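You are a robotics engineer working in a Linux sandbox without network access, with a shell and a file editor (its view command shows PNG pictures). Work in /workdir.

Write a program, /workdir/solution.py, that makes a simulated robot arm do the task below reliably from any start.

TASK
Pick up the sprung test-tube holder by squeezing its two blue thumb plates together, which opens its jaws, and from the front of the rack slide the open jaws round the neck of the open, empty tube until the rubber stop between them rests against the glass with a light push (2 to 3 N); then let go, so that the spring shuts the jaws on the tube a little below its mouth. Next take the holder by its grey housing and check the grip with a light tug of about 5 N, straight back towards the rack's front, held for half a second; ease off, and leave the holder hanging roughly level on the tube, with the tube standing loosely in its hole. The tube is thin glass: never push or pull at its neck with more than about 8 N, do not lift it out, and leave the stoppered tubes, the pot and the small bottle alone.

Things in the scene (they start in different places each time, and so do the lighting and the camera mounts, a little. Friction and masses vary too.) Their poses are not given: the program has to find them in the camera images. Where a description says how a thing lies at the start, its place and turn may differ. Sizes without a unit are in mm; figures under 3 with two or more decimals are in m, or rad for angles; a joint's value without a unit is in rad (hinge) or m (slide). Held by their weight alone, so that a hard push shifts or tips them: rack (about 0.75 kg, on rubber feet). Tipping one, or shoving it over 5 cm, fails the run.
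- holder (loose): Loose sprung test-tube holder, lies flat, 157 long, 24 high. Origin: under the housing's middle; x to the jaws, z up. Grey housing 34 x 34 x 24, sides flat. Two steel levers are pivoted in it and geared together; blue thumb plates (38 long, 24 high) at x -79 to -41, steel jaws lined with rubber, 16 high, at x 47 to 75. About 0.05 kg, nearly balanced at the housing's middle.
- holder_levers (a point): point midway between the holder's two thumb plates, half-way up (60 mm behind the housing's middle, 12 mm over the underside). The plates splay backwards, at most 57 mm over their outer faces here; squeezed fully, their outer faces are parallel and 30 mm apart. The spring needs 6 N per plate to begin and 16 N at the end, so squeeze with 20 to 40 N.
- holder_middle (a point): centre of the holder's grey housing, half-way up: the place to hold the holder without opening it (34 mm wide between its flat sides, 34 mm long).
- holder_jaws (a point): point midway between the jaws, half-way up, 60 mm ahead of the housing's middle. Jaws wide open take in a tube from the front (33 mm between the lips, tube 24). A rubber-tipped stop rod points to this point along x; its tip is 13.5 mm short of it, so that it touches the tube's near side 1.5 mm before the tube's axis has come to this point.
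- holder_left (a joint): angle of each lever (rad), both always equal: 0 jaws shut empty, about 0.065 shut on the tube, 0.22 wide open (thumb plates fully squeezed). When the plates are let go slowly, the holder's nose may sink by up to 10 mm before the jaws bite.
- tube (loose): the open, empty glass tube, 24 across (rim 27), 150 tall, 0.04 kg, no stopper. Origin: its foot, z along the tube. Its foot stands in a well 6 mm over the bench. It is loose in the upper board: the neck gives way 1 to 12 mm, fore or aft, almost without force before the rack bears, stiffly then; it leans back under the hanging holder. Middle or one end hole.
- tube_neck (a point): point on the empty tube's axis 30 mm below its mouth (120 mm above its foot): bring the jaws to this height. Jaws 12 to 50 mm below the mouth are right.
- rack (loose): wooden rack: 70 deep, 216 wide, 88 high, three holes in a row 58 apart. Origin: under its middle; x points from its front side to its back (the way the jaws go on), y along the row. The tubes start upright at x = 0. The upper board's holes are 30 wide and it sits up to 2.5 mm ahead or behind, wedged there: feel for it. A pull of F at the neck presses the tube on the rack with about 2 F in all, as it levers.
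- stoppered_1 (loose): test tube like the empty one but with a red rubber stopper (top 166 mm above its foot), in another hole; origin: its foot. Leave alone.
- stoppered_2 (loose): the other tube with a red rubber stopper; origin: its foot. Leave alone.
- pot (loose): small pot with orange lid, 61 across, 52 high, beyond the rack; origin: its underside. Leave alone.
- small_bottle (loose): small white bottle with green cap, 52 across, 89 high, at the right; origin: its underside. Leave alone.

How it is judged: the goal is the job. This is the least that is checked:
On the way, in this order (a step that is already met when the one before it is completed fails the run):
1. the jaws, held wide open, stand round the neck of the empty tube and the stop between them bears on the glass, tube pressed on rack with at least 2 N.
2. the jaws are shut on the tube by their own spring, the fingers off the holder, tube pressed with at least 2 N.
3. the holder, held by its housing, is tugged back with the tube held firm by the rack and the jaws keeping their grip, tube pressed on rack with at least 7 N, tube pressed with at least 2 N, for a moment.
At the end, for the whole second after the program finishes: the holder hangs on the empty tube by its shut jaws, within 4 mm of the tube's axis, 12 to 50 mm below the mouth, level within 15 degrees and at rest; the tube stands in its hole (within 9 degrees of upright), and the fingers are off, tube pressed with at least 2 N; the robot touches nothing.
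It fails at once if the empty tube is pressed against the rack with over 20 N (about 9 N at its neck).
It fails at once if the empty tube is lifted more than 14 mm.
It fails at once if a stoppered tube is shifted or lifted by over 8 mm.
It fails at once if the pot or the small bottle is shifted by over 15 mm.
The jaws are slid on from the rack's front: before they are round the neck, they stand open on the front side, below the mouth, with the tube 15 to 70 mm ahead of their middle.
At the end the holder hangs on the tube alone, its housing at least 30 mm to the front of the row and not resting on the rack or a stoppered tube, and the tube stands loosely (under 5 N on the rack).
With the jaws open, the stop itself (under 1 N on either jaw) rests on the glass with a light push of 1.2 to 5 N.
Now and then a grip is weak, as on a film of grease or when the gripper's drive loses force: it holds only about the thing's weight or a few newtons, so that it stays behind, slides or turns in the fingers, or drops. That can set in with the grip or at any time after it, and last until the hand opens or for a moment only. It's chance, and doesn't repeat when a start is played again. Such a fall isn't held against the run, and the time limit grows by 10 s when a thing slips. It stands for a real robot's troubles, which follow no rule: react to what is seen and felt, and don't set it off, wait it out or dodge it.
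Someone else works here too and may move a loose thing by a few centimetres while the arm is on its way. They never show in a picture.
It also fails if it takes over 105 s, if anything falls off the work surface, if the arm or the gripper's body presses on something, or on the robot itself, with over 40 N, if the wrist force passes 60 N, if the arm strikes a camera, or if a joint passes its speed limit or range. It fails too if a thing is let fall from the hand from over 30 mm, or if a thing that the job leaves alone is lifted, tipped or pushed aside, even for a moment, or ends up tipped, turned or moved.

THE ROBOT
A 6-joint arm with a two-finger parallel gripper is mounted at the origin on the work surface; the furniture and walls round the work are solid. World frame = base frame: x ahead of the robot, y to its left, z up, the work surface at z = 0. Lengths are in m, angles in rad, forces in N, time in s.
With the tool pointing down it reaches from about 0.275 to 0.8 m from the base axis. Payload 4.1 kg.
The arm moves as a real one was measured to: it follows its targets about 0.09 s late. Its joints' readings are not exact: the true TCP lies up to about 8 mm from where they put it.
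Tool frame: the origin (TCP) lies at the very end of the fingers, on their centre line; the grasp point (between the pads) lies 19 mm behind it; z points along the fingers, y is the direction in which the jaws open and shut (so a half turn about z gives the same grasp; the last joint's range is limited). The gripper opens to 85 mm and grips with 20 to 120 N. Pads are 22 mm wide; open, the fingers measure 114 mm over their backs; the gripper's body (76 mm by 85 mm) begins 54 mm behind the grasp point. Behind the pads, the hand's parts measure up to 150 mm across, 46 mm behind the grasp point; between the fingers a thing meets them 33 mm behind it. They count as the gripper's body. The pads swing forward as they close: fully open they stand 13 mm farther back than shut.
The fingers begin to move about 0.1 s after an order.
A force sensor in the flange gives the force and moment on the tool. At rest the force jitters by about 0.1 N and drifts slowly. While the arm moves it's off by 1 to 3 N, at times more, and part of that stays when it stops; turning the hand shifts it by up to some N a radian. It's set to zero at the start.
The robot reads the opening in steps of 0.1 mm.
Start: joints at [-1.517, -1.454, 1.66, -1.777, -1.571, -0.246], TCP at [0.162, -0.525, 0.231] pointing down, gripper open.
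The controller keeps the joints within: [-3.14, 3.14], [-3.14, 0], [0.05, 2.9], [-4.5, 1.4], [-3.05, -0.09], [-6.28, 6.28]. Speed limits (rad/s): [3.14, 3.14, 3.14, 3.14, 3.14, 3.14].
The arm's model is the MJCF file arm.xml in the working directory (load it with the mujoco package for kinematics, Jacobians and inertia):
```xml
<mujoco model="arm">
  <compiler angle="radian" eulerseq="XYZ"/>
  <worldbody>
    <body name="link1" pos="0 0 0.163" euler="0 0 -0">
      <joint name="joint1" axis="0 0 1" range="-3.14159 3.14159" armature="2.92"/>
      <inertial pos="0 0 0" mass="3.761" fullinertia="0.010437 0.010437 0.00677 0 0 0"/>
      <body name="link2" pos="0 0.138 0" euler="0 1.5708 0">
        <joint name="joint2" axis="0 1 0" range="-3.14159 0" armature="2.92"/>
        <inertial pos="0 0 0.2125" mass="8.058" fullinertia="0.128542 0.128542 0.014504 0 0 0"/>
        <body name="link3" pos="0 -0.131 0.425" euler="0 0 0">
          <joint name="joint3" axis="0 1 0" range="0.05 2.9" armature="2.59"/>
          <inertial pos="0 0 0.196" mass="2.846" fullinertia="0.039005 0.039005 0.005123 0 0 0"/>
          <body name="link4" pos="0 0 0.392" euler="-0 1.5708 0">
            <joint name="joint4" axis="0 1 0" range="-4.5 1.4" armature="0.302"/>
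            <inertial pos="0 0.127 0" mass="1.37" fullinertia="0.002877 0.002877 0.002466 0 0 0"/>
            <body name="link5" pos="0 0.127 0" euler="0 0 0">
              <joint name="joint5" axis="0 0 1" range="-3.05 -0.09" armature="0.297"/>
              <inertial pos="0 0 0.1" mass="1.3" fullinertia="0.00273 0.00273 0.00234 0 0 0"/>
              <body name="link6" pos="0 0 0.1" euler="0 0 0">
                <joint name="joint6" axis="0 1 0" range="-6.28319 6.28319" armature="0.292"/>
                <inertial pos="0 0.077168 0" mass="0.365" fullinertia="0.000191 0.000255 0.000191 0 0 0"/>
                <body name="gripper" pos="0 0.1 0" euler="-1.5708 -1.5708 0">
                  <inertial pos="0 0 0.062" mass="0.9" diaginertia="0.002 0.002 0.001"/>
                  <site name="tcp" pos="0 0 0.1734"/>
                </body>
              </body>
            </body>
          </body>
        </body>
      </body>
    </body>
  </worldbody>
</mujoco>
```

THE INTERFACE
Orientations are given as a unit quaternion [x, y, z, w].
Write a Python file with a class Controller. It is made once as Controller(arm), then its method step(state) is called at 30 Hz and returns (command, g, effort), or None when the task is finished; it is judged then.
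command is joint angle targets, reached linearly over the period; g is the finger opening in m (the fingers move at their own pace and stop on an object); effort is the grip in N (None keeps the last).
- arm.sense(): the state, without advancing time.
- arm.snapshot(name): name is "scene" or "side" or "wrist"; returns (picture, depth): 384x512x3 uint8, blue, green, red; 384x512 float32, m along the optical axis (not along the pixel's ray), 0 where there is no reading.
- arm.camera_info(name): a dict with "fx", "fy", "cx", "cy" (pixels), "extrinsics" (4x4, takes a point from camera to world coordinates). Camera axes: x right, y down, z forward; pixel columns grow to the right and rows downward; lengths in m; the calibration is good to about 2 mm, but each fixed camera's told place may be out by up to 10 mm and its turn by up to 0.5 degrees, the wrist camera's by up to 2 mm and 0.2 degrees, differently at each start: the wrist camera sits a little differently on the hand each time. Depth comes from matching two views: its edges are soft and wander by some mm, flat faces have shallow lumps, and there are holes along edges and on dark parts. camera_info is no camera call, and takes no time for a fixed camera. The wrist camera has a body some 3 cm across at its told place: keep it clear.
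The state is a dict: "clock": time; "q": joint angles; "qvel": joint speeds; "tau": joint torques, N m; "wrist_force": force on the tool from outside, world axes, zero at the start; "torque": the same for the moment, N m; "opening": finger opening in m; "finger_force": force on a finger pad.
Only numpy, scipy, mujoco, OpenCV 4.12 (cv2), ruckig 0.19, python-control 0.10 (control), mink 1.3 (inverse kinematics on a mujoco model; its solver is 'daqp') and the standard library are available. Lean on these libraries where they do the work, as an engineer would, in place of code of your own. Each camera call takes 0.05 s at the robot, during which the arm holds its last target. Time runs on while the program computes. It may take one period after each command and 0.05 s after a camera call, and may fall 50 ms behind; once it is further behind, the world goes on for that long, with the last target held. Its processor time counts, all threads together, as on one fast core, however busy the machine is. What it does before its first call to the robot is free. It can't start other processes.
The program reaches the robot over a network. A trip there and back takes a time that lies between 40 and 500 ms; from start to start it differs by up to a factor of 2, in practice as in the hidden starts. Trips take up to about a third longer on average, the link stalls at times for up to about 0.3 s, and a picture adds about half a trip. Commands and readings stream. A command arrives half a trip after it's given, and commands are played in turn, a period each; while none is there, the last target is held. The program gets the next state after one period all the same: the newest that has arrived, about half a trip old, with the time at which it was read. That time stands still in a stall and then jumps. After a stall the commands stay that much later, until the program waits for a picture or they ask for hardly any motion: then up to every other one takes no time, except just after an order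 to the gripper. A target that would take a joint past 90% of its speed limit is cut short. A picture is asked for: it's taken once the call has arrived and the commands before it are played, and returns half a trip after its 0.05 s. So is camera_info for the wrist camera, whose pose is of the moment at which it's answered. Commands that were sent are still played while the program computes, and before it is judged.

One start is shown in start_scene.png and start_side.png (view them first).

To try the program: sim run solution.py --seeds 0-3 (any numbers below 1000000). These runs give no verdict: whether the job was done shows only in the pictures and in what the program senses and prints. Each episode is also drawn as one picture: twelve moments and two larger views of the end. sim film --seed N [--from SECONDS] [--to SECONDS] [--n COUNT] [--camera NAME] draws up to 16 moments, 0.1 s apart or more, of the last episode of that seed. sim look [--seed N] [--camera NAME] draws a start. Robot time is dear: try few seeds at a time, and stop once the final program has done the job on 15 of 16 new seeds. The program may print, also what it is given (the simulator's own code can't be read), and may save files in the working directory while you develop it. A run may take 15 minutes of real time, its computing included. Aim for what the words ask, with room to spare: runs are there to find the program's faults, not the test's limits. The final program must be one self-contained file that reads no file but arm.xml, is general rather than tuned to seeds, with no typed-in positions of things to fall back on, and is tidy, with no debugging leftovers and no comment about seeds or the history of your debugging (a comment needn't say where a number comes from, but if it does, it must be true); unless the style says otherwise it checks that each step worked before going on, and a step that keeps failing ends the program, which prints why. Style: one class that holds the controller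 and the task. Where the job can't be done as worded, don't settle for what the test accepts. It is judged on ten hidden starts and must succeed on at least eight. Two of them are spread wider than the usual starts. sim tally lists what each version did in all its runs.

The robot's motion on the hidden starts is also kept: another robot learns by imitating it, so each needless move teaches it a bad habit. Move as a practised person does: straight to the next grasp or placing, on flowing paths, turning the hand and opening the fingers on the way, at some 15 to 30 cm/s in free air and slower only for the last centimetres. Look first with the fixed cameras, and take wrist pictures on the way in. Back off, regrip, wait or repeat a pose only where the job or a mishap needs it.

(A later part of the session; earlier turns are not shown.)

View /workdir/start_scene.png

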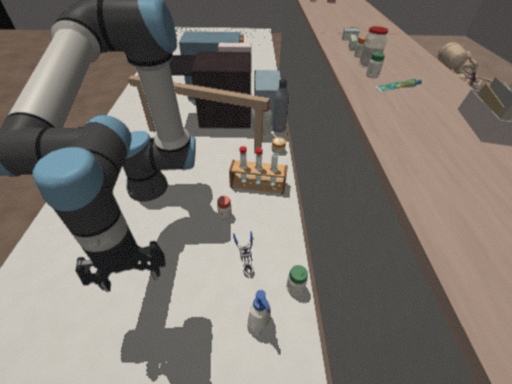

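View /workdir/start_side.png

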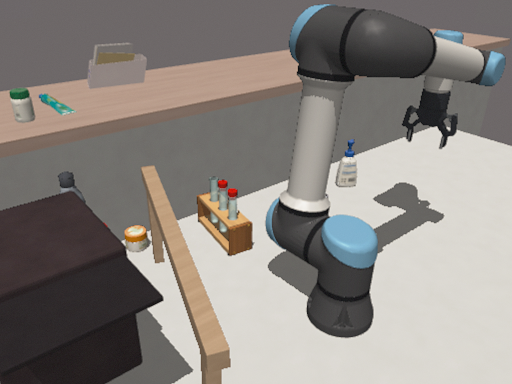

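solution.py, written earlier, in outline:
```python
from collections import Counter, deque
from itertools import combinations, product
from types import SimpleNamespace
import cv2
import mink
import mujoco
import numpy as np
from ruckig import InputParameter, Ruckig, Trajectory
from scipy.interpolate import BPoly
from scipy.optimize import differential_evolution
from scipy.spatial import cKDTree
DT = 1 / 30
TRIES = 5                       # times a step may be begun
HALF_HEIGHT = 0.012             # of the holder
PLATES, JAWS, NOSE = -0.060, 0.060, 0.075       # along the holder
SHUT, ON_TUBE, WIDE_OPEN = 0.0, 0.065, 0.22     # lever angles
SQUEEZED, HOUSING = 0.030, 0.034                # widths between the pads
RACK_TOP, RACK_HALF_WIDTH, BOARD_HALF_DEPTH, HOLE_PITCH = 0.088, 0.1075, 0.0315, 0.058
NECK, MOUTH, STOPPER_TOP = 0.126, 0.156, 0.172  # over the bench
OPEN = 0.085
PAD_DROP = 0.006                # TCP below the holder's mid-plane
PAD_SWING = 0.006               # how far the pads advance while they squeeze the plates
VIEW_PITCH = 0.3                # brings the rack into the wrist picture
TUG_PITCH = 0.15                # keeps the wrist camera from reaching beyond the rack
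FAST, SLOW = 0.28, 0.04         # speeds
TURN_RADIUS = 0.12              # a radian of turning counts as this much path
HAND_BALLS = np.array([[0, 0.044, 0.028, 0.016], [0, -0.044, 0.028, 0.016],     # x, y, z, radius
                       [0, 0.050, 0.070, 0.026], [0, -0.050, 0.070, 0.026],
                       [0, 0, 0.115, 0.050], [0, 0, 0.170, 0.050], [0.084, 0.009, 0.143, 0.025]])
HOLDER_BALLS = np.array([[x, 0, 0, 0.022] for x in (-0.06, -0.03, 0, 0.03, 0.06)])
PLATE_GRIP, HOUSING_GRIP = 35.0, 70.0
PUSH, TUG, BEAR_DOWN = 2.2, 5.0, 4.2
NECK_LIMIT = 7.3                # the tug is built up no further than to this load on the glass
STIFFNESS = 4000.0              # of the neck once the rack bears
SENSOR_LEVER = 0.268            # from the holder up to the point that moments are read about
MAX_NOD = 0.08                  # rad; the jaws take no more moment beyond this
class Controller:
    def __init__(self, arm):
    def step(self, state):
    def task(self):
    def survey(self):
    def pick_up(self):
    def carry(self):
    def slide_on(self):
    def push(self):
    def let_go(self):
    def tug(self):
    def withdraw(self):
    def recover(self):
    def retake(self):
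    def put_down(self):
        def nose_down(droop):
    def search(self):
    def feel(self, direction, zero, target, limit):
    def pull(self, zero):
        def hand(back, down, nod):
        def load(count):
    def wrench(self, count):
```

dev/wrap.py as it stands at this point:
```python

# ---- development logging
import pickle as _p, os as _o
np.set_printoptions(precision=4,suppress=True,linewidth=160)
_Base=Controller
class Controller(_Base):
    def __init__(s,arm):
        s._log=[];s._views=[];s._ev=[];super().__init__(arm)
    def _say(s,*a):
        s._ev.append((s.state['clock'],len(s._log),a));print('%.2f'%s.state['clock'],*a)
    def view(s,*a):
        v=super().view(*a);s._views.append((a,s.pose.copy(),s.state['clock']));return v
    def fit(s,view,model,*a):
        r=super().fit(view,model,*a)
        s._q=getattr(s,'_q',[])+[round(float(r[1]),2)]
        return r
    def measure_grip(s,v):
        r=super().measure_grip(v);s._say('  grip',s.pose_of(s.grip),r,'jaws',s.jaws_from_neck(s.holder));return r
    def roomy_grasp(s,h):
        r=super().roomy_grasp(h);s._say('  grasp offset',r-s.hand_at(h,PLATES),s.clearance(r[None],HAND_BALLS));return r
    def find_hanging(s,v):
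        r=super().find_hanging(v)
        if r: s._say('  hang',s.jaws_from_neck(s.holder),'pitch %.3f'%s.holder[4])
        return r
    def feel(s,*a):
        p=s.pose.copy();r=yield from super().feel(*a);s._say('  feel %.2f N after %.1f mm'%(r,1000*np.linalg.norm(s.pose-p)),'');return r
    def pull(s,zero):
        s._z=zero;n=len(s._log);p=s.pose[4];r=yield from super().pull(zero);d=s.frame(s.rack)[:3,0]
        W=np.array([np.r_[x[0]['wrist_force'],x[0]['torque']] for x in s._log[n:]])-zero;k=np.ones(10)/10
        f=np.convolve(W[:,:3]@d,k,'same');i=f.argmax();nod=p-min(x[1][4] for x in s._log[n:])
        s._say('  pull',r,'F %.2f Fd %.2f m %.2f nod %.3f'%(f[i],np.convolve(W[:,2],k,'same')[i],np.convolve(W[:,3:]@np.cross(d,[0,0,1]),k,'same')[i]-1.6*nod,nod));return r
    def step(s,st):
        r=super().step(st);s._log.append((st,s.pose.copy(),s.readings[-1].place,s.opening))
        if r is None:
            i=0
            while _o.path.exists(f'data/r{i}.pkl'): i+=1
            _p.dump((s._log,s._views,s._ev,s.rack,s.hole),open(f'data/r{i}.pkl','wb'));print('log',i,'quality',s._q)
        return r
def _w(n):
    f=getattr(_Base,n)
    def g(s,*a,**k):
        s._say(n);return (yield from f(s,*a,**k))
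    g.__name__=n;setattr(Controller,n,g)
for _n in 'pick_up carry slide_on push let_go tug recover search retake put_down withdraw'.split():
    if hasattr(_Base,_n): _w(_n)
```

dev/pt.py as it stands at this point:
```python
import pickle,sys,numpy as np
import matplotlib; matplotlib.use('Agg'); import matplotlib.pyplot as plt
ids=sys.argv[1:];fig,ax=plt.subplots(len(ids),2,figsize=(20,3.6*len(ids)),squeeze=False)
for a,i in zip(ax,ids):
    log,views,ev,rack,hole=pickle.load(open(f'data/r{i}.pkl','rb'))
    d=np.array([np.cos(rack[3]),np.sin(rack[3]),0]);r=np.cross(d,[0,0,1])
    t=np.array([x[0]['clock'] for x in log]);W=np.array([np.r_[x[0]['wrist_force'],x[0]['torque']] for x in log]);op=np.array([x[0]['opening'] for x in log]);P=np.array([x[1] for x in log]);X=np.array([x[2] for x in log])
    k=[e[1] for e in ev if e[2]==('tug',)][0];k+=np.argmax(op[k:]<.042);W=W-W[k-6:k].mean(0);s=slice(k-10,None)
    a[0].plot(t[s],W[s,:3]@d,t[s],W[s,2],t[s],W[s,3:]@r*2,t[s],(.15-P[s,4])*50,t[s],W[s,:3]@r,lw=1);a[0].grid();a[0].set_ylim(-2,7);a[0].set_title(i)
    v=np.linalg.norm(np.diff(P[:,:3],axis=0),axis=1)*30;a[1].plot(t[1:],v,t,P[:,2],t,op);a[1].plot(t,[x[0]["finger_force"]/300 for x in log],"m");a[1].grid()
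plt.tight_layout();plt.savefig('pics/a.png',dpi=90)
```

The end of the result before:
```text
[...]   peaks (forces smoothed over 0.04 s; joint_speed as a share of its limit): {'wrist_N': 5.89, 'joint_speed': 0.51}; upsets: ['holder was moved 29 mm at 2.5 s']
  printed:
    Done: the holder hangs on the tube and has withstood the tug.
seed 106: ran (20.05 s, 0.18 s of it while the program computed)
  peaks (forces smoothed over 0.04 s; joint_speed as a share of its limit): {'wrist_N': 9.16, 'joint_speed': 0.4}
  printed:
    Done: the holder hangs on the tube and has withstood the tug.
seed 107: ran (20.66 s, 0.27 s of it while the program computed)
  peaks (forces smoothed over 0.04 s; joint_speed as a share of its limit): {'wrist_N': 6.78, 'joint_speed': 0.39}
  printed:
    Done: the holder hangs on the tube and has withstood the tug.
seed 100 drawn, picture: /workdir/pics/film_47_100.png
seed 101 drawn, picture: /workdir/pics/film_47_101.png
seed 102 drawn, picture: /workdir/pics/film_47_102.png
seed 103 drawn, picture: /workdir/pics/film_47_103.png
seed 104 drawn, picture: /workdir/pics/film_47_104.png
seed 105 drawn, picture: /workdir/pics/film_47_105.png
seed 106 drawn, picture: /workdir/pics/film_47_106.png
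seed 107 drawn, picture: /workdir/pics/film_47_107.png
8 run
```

```bash
cd /workdir; cat solution.py dev/wrap.py > dev/t.py; sim run dev/t.py --seeds 100,102,104 | grep -E "seed|peaks|log|grasp|grip|pull"; cat > dev/pk.py <<'E'
import pickle,sys,numpy as np
import matplotlib; matplotlib.use('Agg'); import matplotlib.pyplot as plt
ids=sys.argv[1:];fig,ax=plt.subplots(len(ids),2,figsize=(20,4*len(ids)),squeeze=False,width_ratios=[2,1])
for a,i in zip(ax,ids):
    log,views,ev,rack,hole=pickle.load(open(f'data/r{i}.pkl','rb'))
    t=np.array([x[0]['clock'] for x in log]);F=np.array([x[0]['wrist_force'] for x in log]);op=np.array([x[0]['opening'] for x in log]);X=np.array([x[2] for x in log])
    for b in a: b.plot(t,F,'.-',ms=3);b.plot(t,op*200,'k',t,np.minimum(X[:,2]*1000,25),'m');b.grid()
    k=t[np.argmax(op<.06)];a[1].set_xlim(k-.6,k+1)
plt.tight_layout();plt.savefig('pics/a.png',dpi=90)
E
python dev/pk.py 30 31 32
```

View /workdir/pics/a.png

```text
seed 100: ran (23.91 s, 0.25 s of it while the program computed)
  peaks (forces smoothed over 0.04 s; joint_speed as a share of its limit): {'wrist_N': 11.83, 'joint_speed': 0.3}
    3.79   grasp offset [-0.0021 -0.0067  0.003   0.      0.3   ] [0.0161]
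    7.90   grip [ 0.0677 -0.0006 -0.0198 -0.0025 -0.3074] True jaws [-0.0294 -0.0007  0.0549]
    14.09   grip [ 0.0685 -0.0004 -0.0199 -0.0015 -0.3052] True jaws [0.0103 0.0002 0.0025]
    20.75   pull True F 4.95 Fd 4.51 m 1.84 nod 0.079
    log 32 quality [0.8, 0.77, 0.39, 1.0, 0.81, 0.42, 0.81, 0.92, 0.95]
seed 102: ran (20.12 s, 0.13 s of it while the program computed)
  peaks (forces smoothed over 0.04 s; joint_speed as a share of its limit): {'wrist_N': 6.85, 'joint_speed': 0.4}; upsets: ['holder was moved 26 mm at 1.5 s']
    2.54   grasp offset [0. 0. 0. 0. 0.] [inf]
    6.47   grip [ 0.063  -0.      0.0063 -0.0017  0.0124] True jaws [-0.0446 -0.0001  0.097 ]
    10.82   grip [0.0627 0.     0.0062 0.0024 0.0102] True jaws [0.01   0.0003 0.0021]
    17.25   pull True F 5.49 Fd 3.98 m 1.99 nod 0.081
    log 30 quality [0.81, 0.75, 1.0, 0.82, 0.43, 0.82, 0.88, 0.93]
seed 104: ran (22.42 s, 0.38 s of it while the program computed)
  peaks (forces smoothed over 0.04 s; joint_speed as a share of its limit): {'wrist_N': 12.16, 'joint_speed': 0.31}
    3.39   grasp offset [0. 0. 0. 0. 0.] [inf]
    7.65   grip [ 0.065   0.0002  0.0052 -0.0028  0.007 ] True jaws [-0.0422 -0.      0.0961]
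    13.03   grip [0.0639 0.0003 0.0055 0.0008 0.0036] True jaws [0.0096 0.0003 0.0021]
    19.37   pull True F 5.55 Fd 3.21 m 1.90 nod 0.062
    log 31 quality [0.87, 0.8, 0.36, 0.76, 0.42, 0.76, 0.41, 0.79, 0.37, 0.94, 0.82, 0.39, 0.83, 0.88, 0.93]
seed 100 drawn, picture: /workdir/pics/film_50_100.png
seed 102 drawn, picture: /workdir/pics/film_50_102.png
seed 104 drawn, picture: /workdir/pics/film_50_104.png
```

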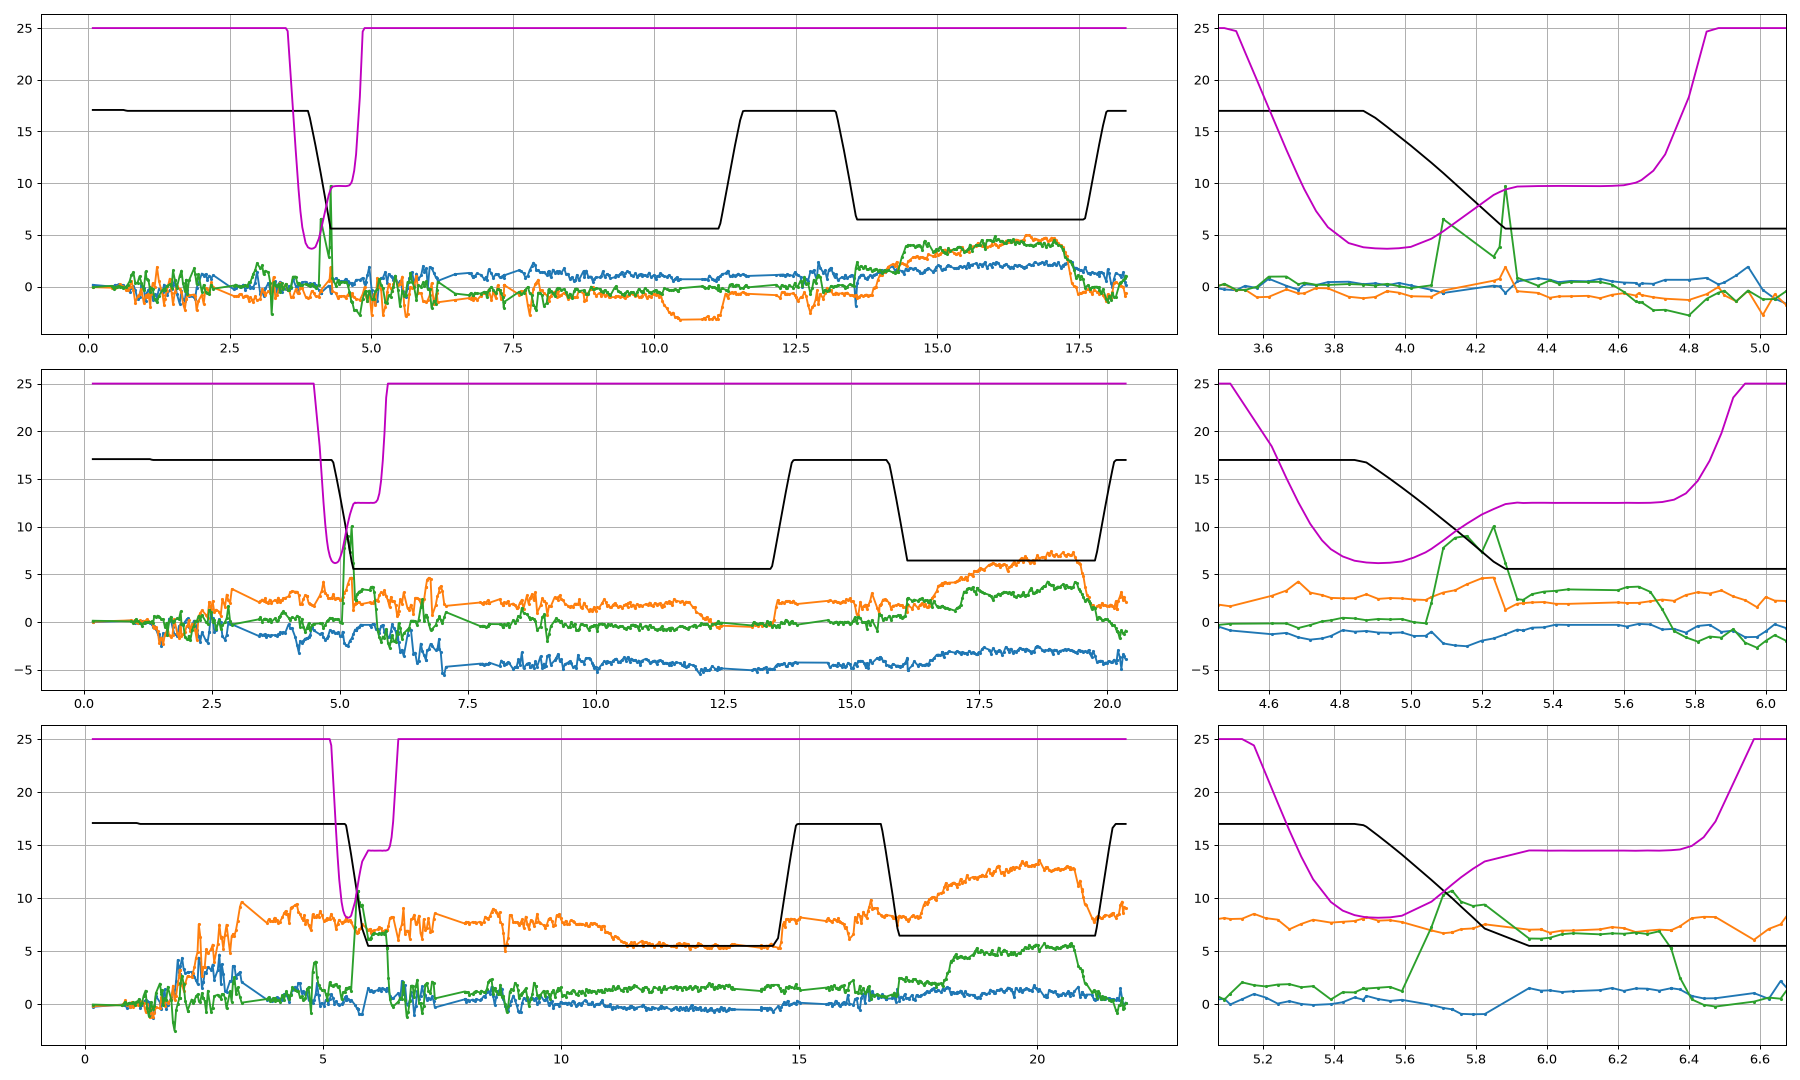

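```bash
cd /workdir; sim run solution.py --seeds 108-115 | tee /tmp/o.txt; python - <<'E'
import cv2,glob,numpy as np,os
ims=[]
for s in range(100,116):
    f=f'pics/film_47_{s}.png' if s<108 else max(glob.glob(f'pics/film_*_{s}.png'),key=os.path.getmtime)
    im=cv2.imread(f)[675:];w=im[:,:600];sd=cv2.resize(im[110:335,700:1000],(600,450),interpolation=cv2.INTER_CUBIC)
    o=cv2.resize(np.hstack([w[:,100:500],sd[:,100:500]]),None,fx=.62,fy=.62);cv2.putText(o,str(s),(5,270),0,.7,(0,255,255),2);ims.append(o)
cv2.imwrite('pics/a.png',np.vstack([np.hstack(ims[i:i+4]) for i in range(0,16,4)]))
E
sim tally
```

View /workdir/pics/a.png

```text
seed 108: ran (19.81 s, 0.12 s of it while the program computed)
  peaks (forces smoothed over 0.04 s; joint_speed as a share of its limit): {'wrist_N': 7.47, 'joint_speed': 0.3}; upsets: ['holder was moved 27 mm at 2.1 s']
  printed:
    Done: the holder hangs on the tube and has withstood the tug.
seed 109: ran (24.4 s, 0.18 s of it while the program computed)
  peaks (forces smoothed over 0.04 s; joint_speed as a share of its limit): {'wrist_N': 8.64, 'joint_speed': 0.35}
  printed:
    The tug did not come to its force; taking the housing again.
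    Done: the holder hangs on the tube and has withstood the tug.
seed 110: ran (21.72 s, 0.18 s of it while the program computed)
  peaks (forces smoothed over 0.04 s; joint_speed as a share of its limit): {'wrist_N': 11.25, 'joint_speed': 0.67}
  printed:
    Done: the holder hangs on the tube and has withstood the tug.
seed 111: ran (21.27 s, 0.28 s of it while the program computed)
  peaks (forces smoothed over 0.04 s; joint_speed as a share of its limit): {'wrist_N': 15.92, 'joint_speed': 0.38}
  printed:
    Done: the holder hangs on the tube and has withstood the tug.
seed 112: ran (20.26 s, 0.12 s of it while the program computed)
  peaks (forces smoothed over 0.04 s; joint_speed as a share of its limit): {'wrist_N': 8.31, 'joint_speed': 0.34}
  printed:
    Done: the holder hangs on the tube and has withstood the tug.
seed 113: ran (21.49 s, 0.2 s of it while the program computed)
  peaks (forces smoothed over 0.04 s; joint_speed as a share of its limit): {'wrist_N': 8.13, 'joint_speed': 0.67}
  printed:
    Done: the holder hangs on the tube and has withstood the tug.
seed 114: ran (20.02 s, 0.12 s of it while the program computed)
  peaks (forces smoothed over 0.04 s; joint_speed as a share of its limit): {'wrist_N': 7.27, 'joint_speed': 0.4}
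  printed:
    Done: the holder hangs on the tube and has withstood the tug.
seed 115: ran (21.04 s, 0.28 s of it while the program computed)
  peaks (forces smoothed over 0.04 s; joint_speed as a share of its limit): {'wrist_N': 8.77, 'joint_speed': 0.3}
  printed:
    Done: the holder hangs on the tube and has withstood the tug.
seed 108 drawn, picture: /workdir/pics/film_58_108.png
seed 109 drawn, picture: /workdir/pics/film_58_109.png
seed 110 drawn, picture: /workdir/pics/film_58_110.png
seed 111 drawn, picture: /workdir/pics/film_58_111.png
seed 112 drawn, picture: /workdir/pics/film_58_112.png
seed 113 drawn, picture: /workdir/pics/film_58_113.png
seed 114 drawn, picture: /workdir/pics/film_58_114.png
seed 115 drawn, picture: /workdir/pics/film_58_115.png
8 run
version 1, dev/grab.py: 8 runs, on seeds 0-7; peak wrist force 0 N, highest fall 0 mm, largest shift of a thing to be left alone 0 mm
version 2, dev/ex1.py: 1 runs, on seeds 3; peak wrist force 1 N, highest fall 0 mm, largest shift of a thing to be left alone 0 mm
version 3, dev/t.py: 2 runs, on seeds 0-1; peak wrist force 26 N, highest fall 1 mm, largest shift of a thing to be left alone 3 mm
version 4, dev/t.py: 2 runs, on seeds 2-3; peak wrist force 8 N, highest fall 0 mm, largest shift of a thing to be left alone 0 mm
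version 5, dev/t.py: 4 runs, on seeds 4-7; peak wrist force 8 N, highest fall 1 mm, largest shift of a thing to be left alone 0 mm
version 6, dev/t.py: 8 runs, on seeds 8-15; peak wrist force 10 N, highest fall 1 mm, largest shift of a thing to be left alone 0 mm
version 7, dev/ti.py: 4 runs, on seeds 16-19; peak wrist force 11 N, highest fall 80 mm, largest shift of a thing to be left alone 0 mm
version 8, dev/ti.py: 4 runs, on seeds 20-23; peak wrist force 17 N, highest fall 31 mm, largest shift of a thing to be left alone 7 mm
version 9, dev/t.py: 4 runs, on seeds 11,23-25; peak wrist force 12 N, highest fall 21 mm, largest shift of a thing to be left alone 1 mm
version 10, dev/t.py: 2 runs, on seeds 23,25; peak wrist force 8 N, highest fall 1 mm, largest shift of a thing to be left alone 0 mm
version 11, solution.py as it stands: 16 runs, on seeds 100-115; peak wrist force 19 N, highest fall 1 mm, largest shift of a thing to be left alone 1 mm
version 12, dev/t.py: 3 runs, on seeds 100,102,104; peak wrist force 12 N, highest fall 1 mm, largest shift of a thing to be left alone 0 mm
```

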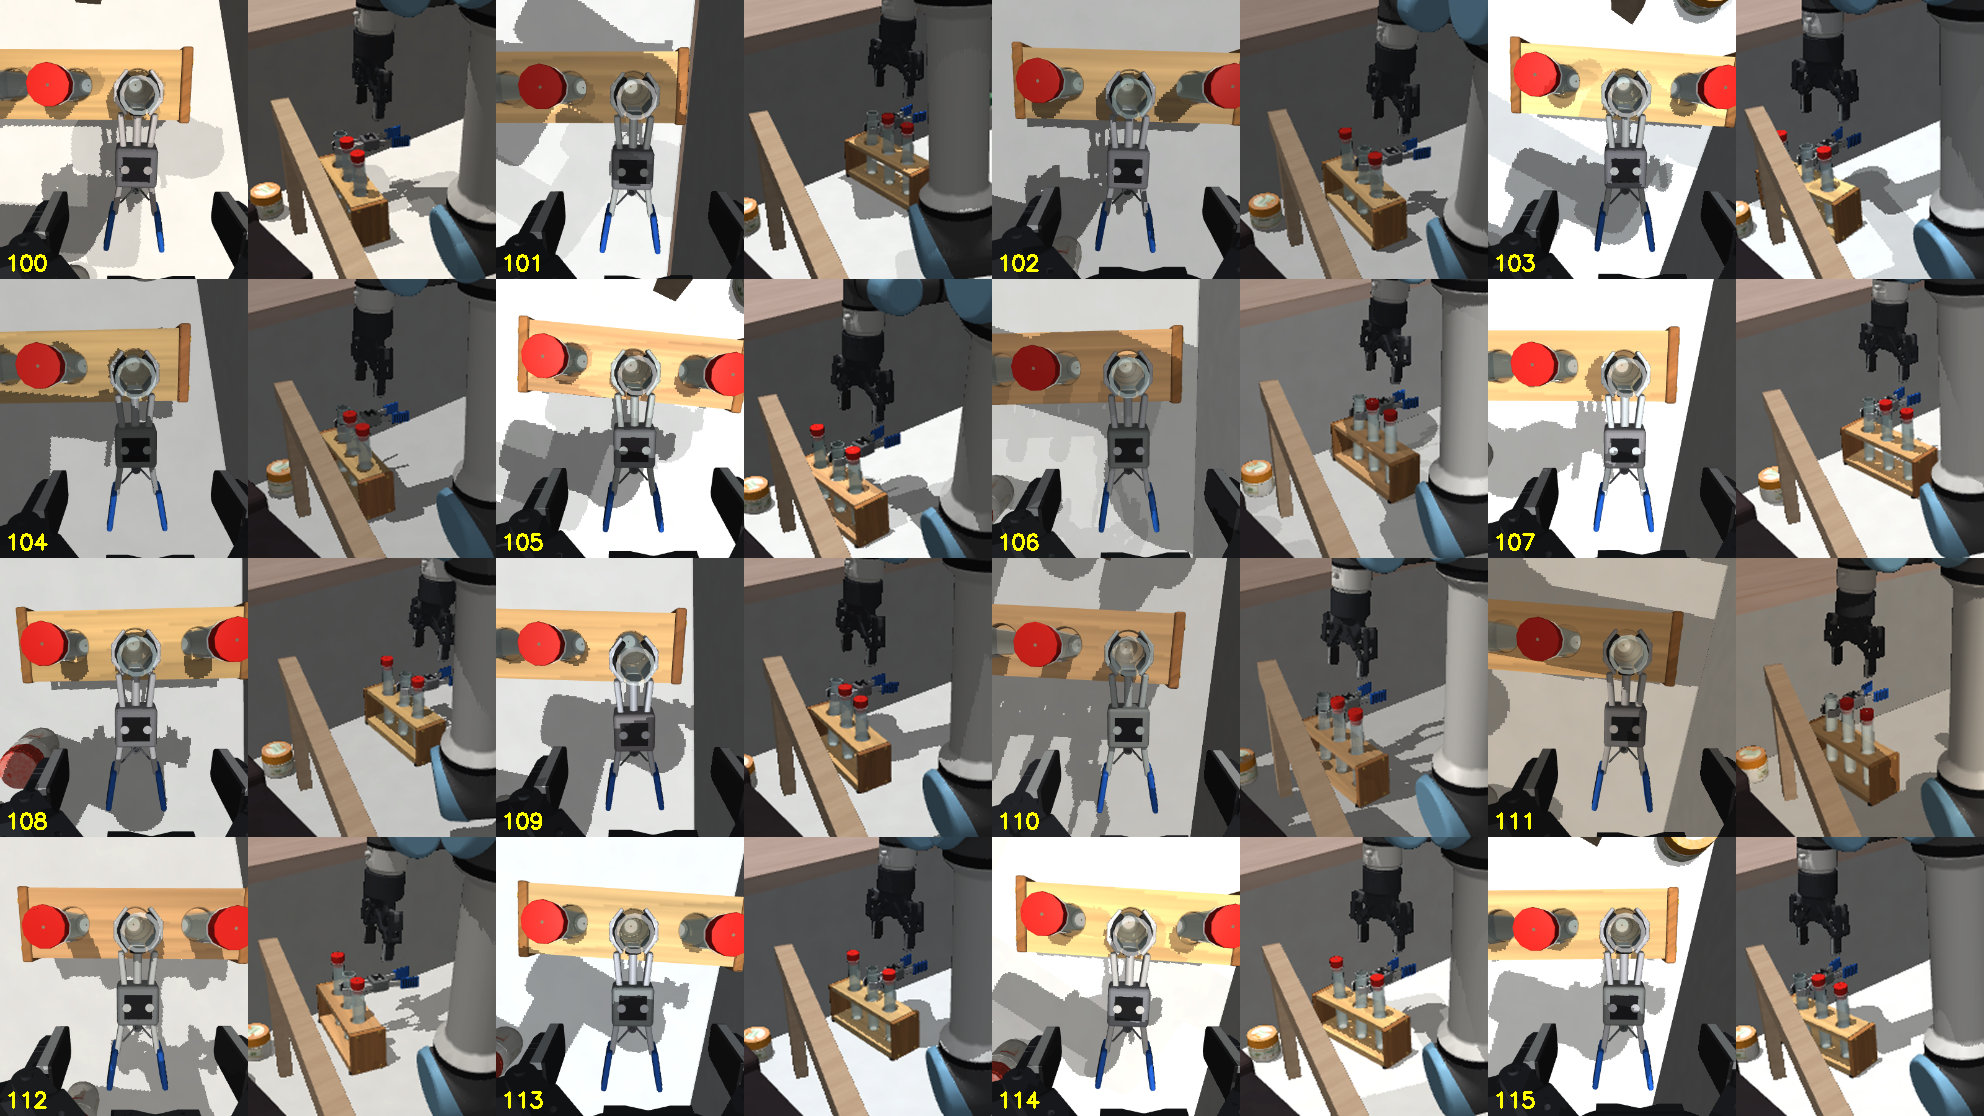

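```bash
cd /workdir; sim run dev/t.py --seeds 111; python dev/pk.py 33; python - <<'E'
import sys,pickle,numpy as np,cv2
sys.path.insert(0,'.')
from solution import *
np.set_printoptions(precision=4,suppress=True,linewidth=160)
for i in [33]+list(range(24,33)):
    log,views,ev,rack,hole=pickle.load(open(f'data/r{i}.pkl','rb'))
    c=Controller.__new__(Controller);out=[]
    for a,pose,tt in (views[2:] if i==33 else views[-1:]):
        v=c.view(*a);v.tolerance=.003;c.bench=v.bench;c.rack=rack.copy();ok=c.measure_rack(v);out.append((ok,c.rack-rack,round(float((pose[3]-rack[3]+3)%(2*np.pi)-3),3)))
    print(i,rack,out)
    if i==33: cv2.imwrite('pics/b.png',cv2.resize(np.hstack([x[0][0] for x in views[:6]]),None,fx=.66,fy=.66))
E
sim film --seed 109 --from 12 --to 24 --n 8 --camera wrist
```

View /workdir/pics/a.png

View /workdir/pics/b.png

```text
seed 111: ran (21.4 s, 0.31 s of it while the program computed)
  peaks (forces smoothed over 0.04 s; joint_speed as a share of its limit): {'wrist_N': 14.07, 'joint_speed': 0.38}
  printed:
    0.17 pick_up
    2.87   grasp offset [0. 0. 0. 0. 0.] [inf]
    4.69 carry
    7.35   grip [ 0.0657 -0.0002  0.006   0.0008  0.0073] True jaws [-0.0418 -0.0002  0.0975]
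    7.35 slide_on
    9.32 push
    11.53   feel 2.25 N after 5.3 mm 
    12.01   grip [0.0657 0.0002 0.0058 0.0025 0.0094] True jaws [0.0113 0.0005 0.0018]
    12.01 let_go
    13.22   hang [-0.0023 -0.0009  0.0025] pitch 0.074
    13.22 tug
    15.28   feel 2.07 N after 0.9 mm 
    18.47   pull True F 5.11 Fd 4.06 m 1.99 nod 0.081
    18.47 withdraw
    19.94   hang [-0.0006 -0.0005  0.0017] pitch 0.036
    Done: the holder hangs on the tube and has withstood the tug.
    log 33 quality [0.92, 0.79, 0.38, 0.64, 0.36, 0.7, 0.33, 0.79, 0.37, 0.91, 0.83, 0.47, 0.83, 0.89, 0.95]
seed 111 drawn, picture: /workdir/pics/film_59_111.png
1 run
33 [0.4188 0.0992 0.0933 1.6726 0.    ] [(True, array([-0.    ,  0.    , -0.    ,  0.0003,  0.    ]), -0.039), (True, array([-0.0007,  0.0023,  0.0008,  0.0084,  0.    ]), -0.001), (True, array([0.0001, 0.002 , 0.0007, 0.0072, 0.    ]), -0.001), (True, array([0.0005, 0.0025, 0.0002, 0.0167, 0.    ]), 0.058)]
24 [0.4381 0.0292 0.0939 1.6017 0.    ] [(True, array([-0.    ,  0.0026, -0.0007, -0.0005,  0.    ]), -0.092)]
25 [0.4471 0.1419 0.0912 1.3315 0.    ] [(True, array([0.0023, 0.0021, 0.0013, 0.0023, 0.    ]), 0.03)]
26 [ 0.4263 -0.0438  0.0931  1.5177  0.    ] [(True, array([0.002 , 0.0014, 0.0001, 0.0007, 0.    ]), 0.027)]
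27 [0.4223 0.0129 0.0938 1.3784 0.    ] [(True, array([0.0027, 0.0023, 0.001 , 0.0096, 0.    ]), 0.027)]
28 [ 0.4264 -0.0437  0.0934  1.5279  0.    ] [(True, array([ 0.0013,  0.0026,  0.0003, -0.0082,  0.    ]), -0.006)]
29 [0.4232 0.0125 0.0936 1.3649 0.    ] [(True, array([0.002 , 0.0028, 0.001 , 0.0141, 0.    ]), 0.006)]
30 [0.4149 0.0821 0.0912 1.4834 0.    ] [(True, array([ 0.0025,  0.0029,  0.0004, -0.0047,  0.    ]), 0.029)]
31 [0.4331 0.1046 0.0943 1.3875 0.    ] [(True, array([ 0.0007,  0.0027, -0.0001, -0.0054,  0.    ]), 0.025)]
32 [0.4076 0.1221 0.0932 1.3406 0.    ] [(True, array([0.0007, 0.0032, 0.0002, 0.0029, 0.    ]), -0.016)]
picture: /workdir/pics/part_3_109.png
```

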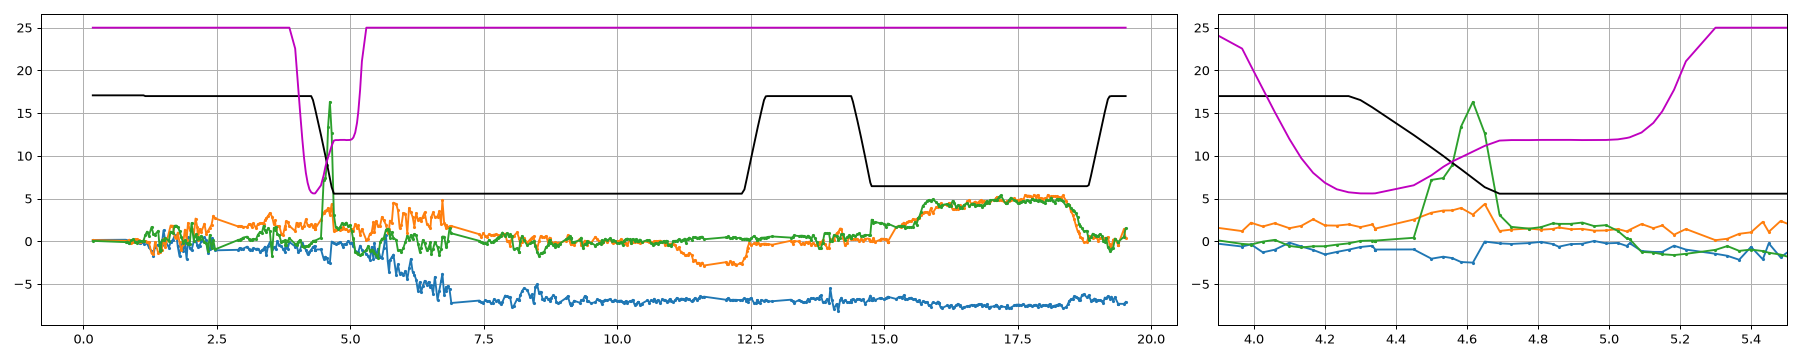

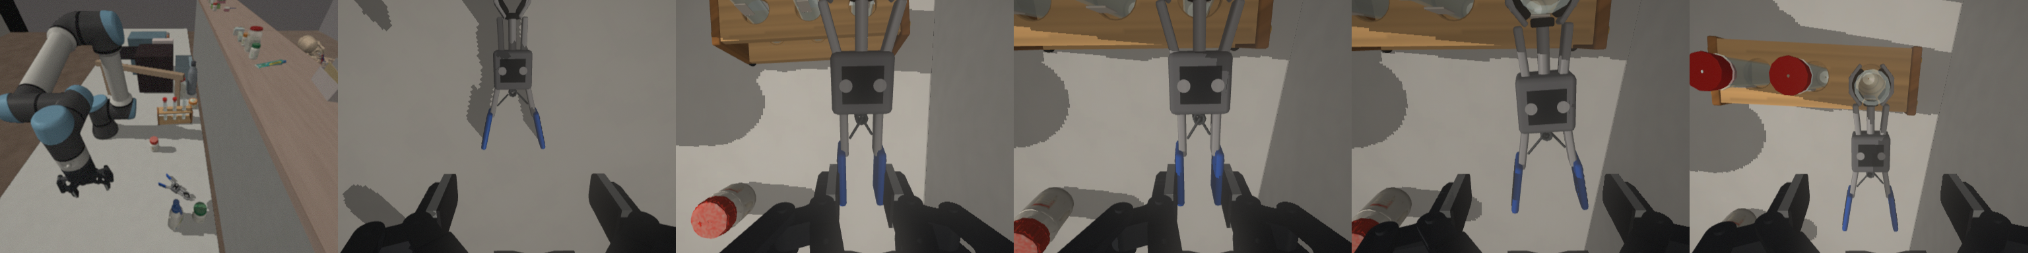

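View /workdir/pics/part_3_109.png

```bash
cd /workdir; sim tally | grep stands; grep -n "open(\"\|seed\|pickle" solution.py; wc -l solution.py
```

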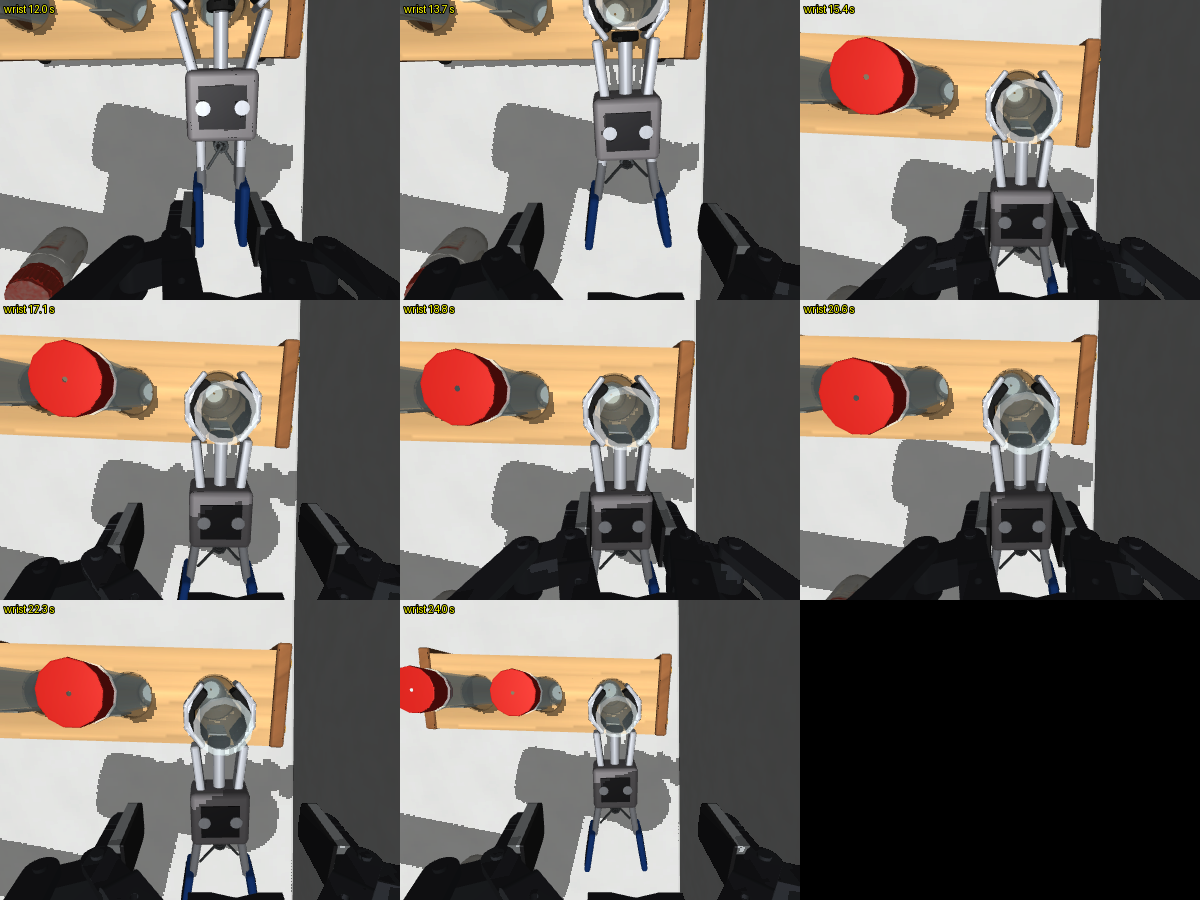

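```text
version 11, solution.py as it stands: 16 runs, on seeds 100-115; peak wrist force 19 N, highest fall 1 mm, largest shift of a thing to be left alone 1 mm
725 solution.py
```

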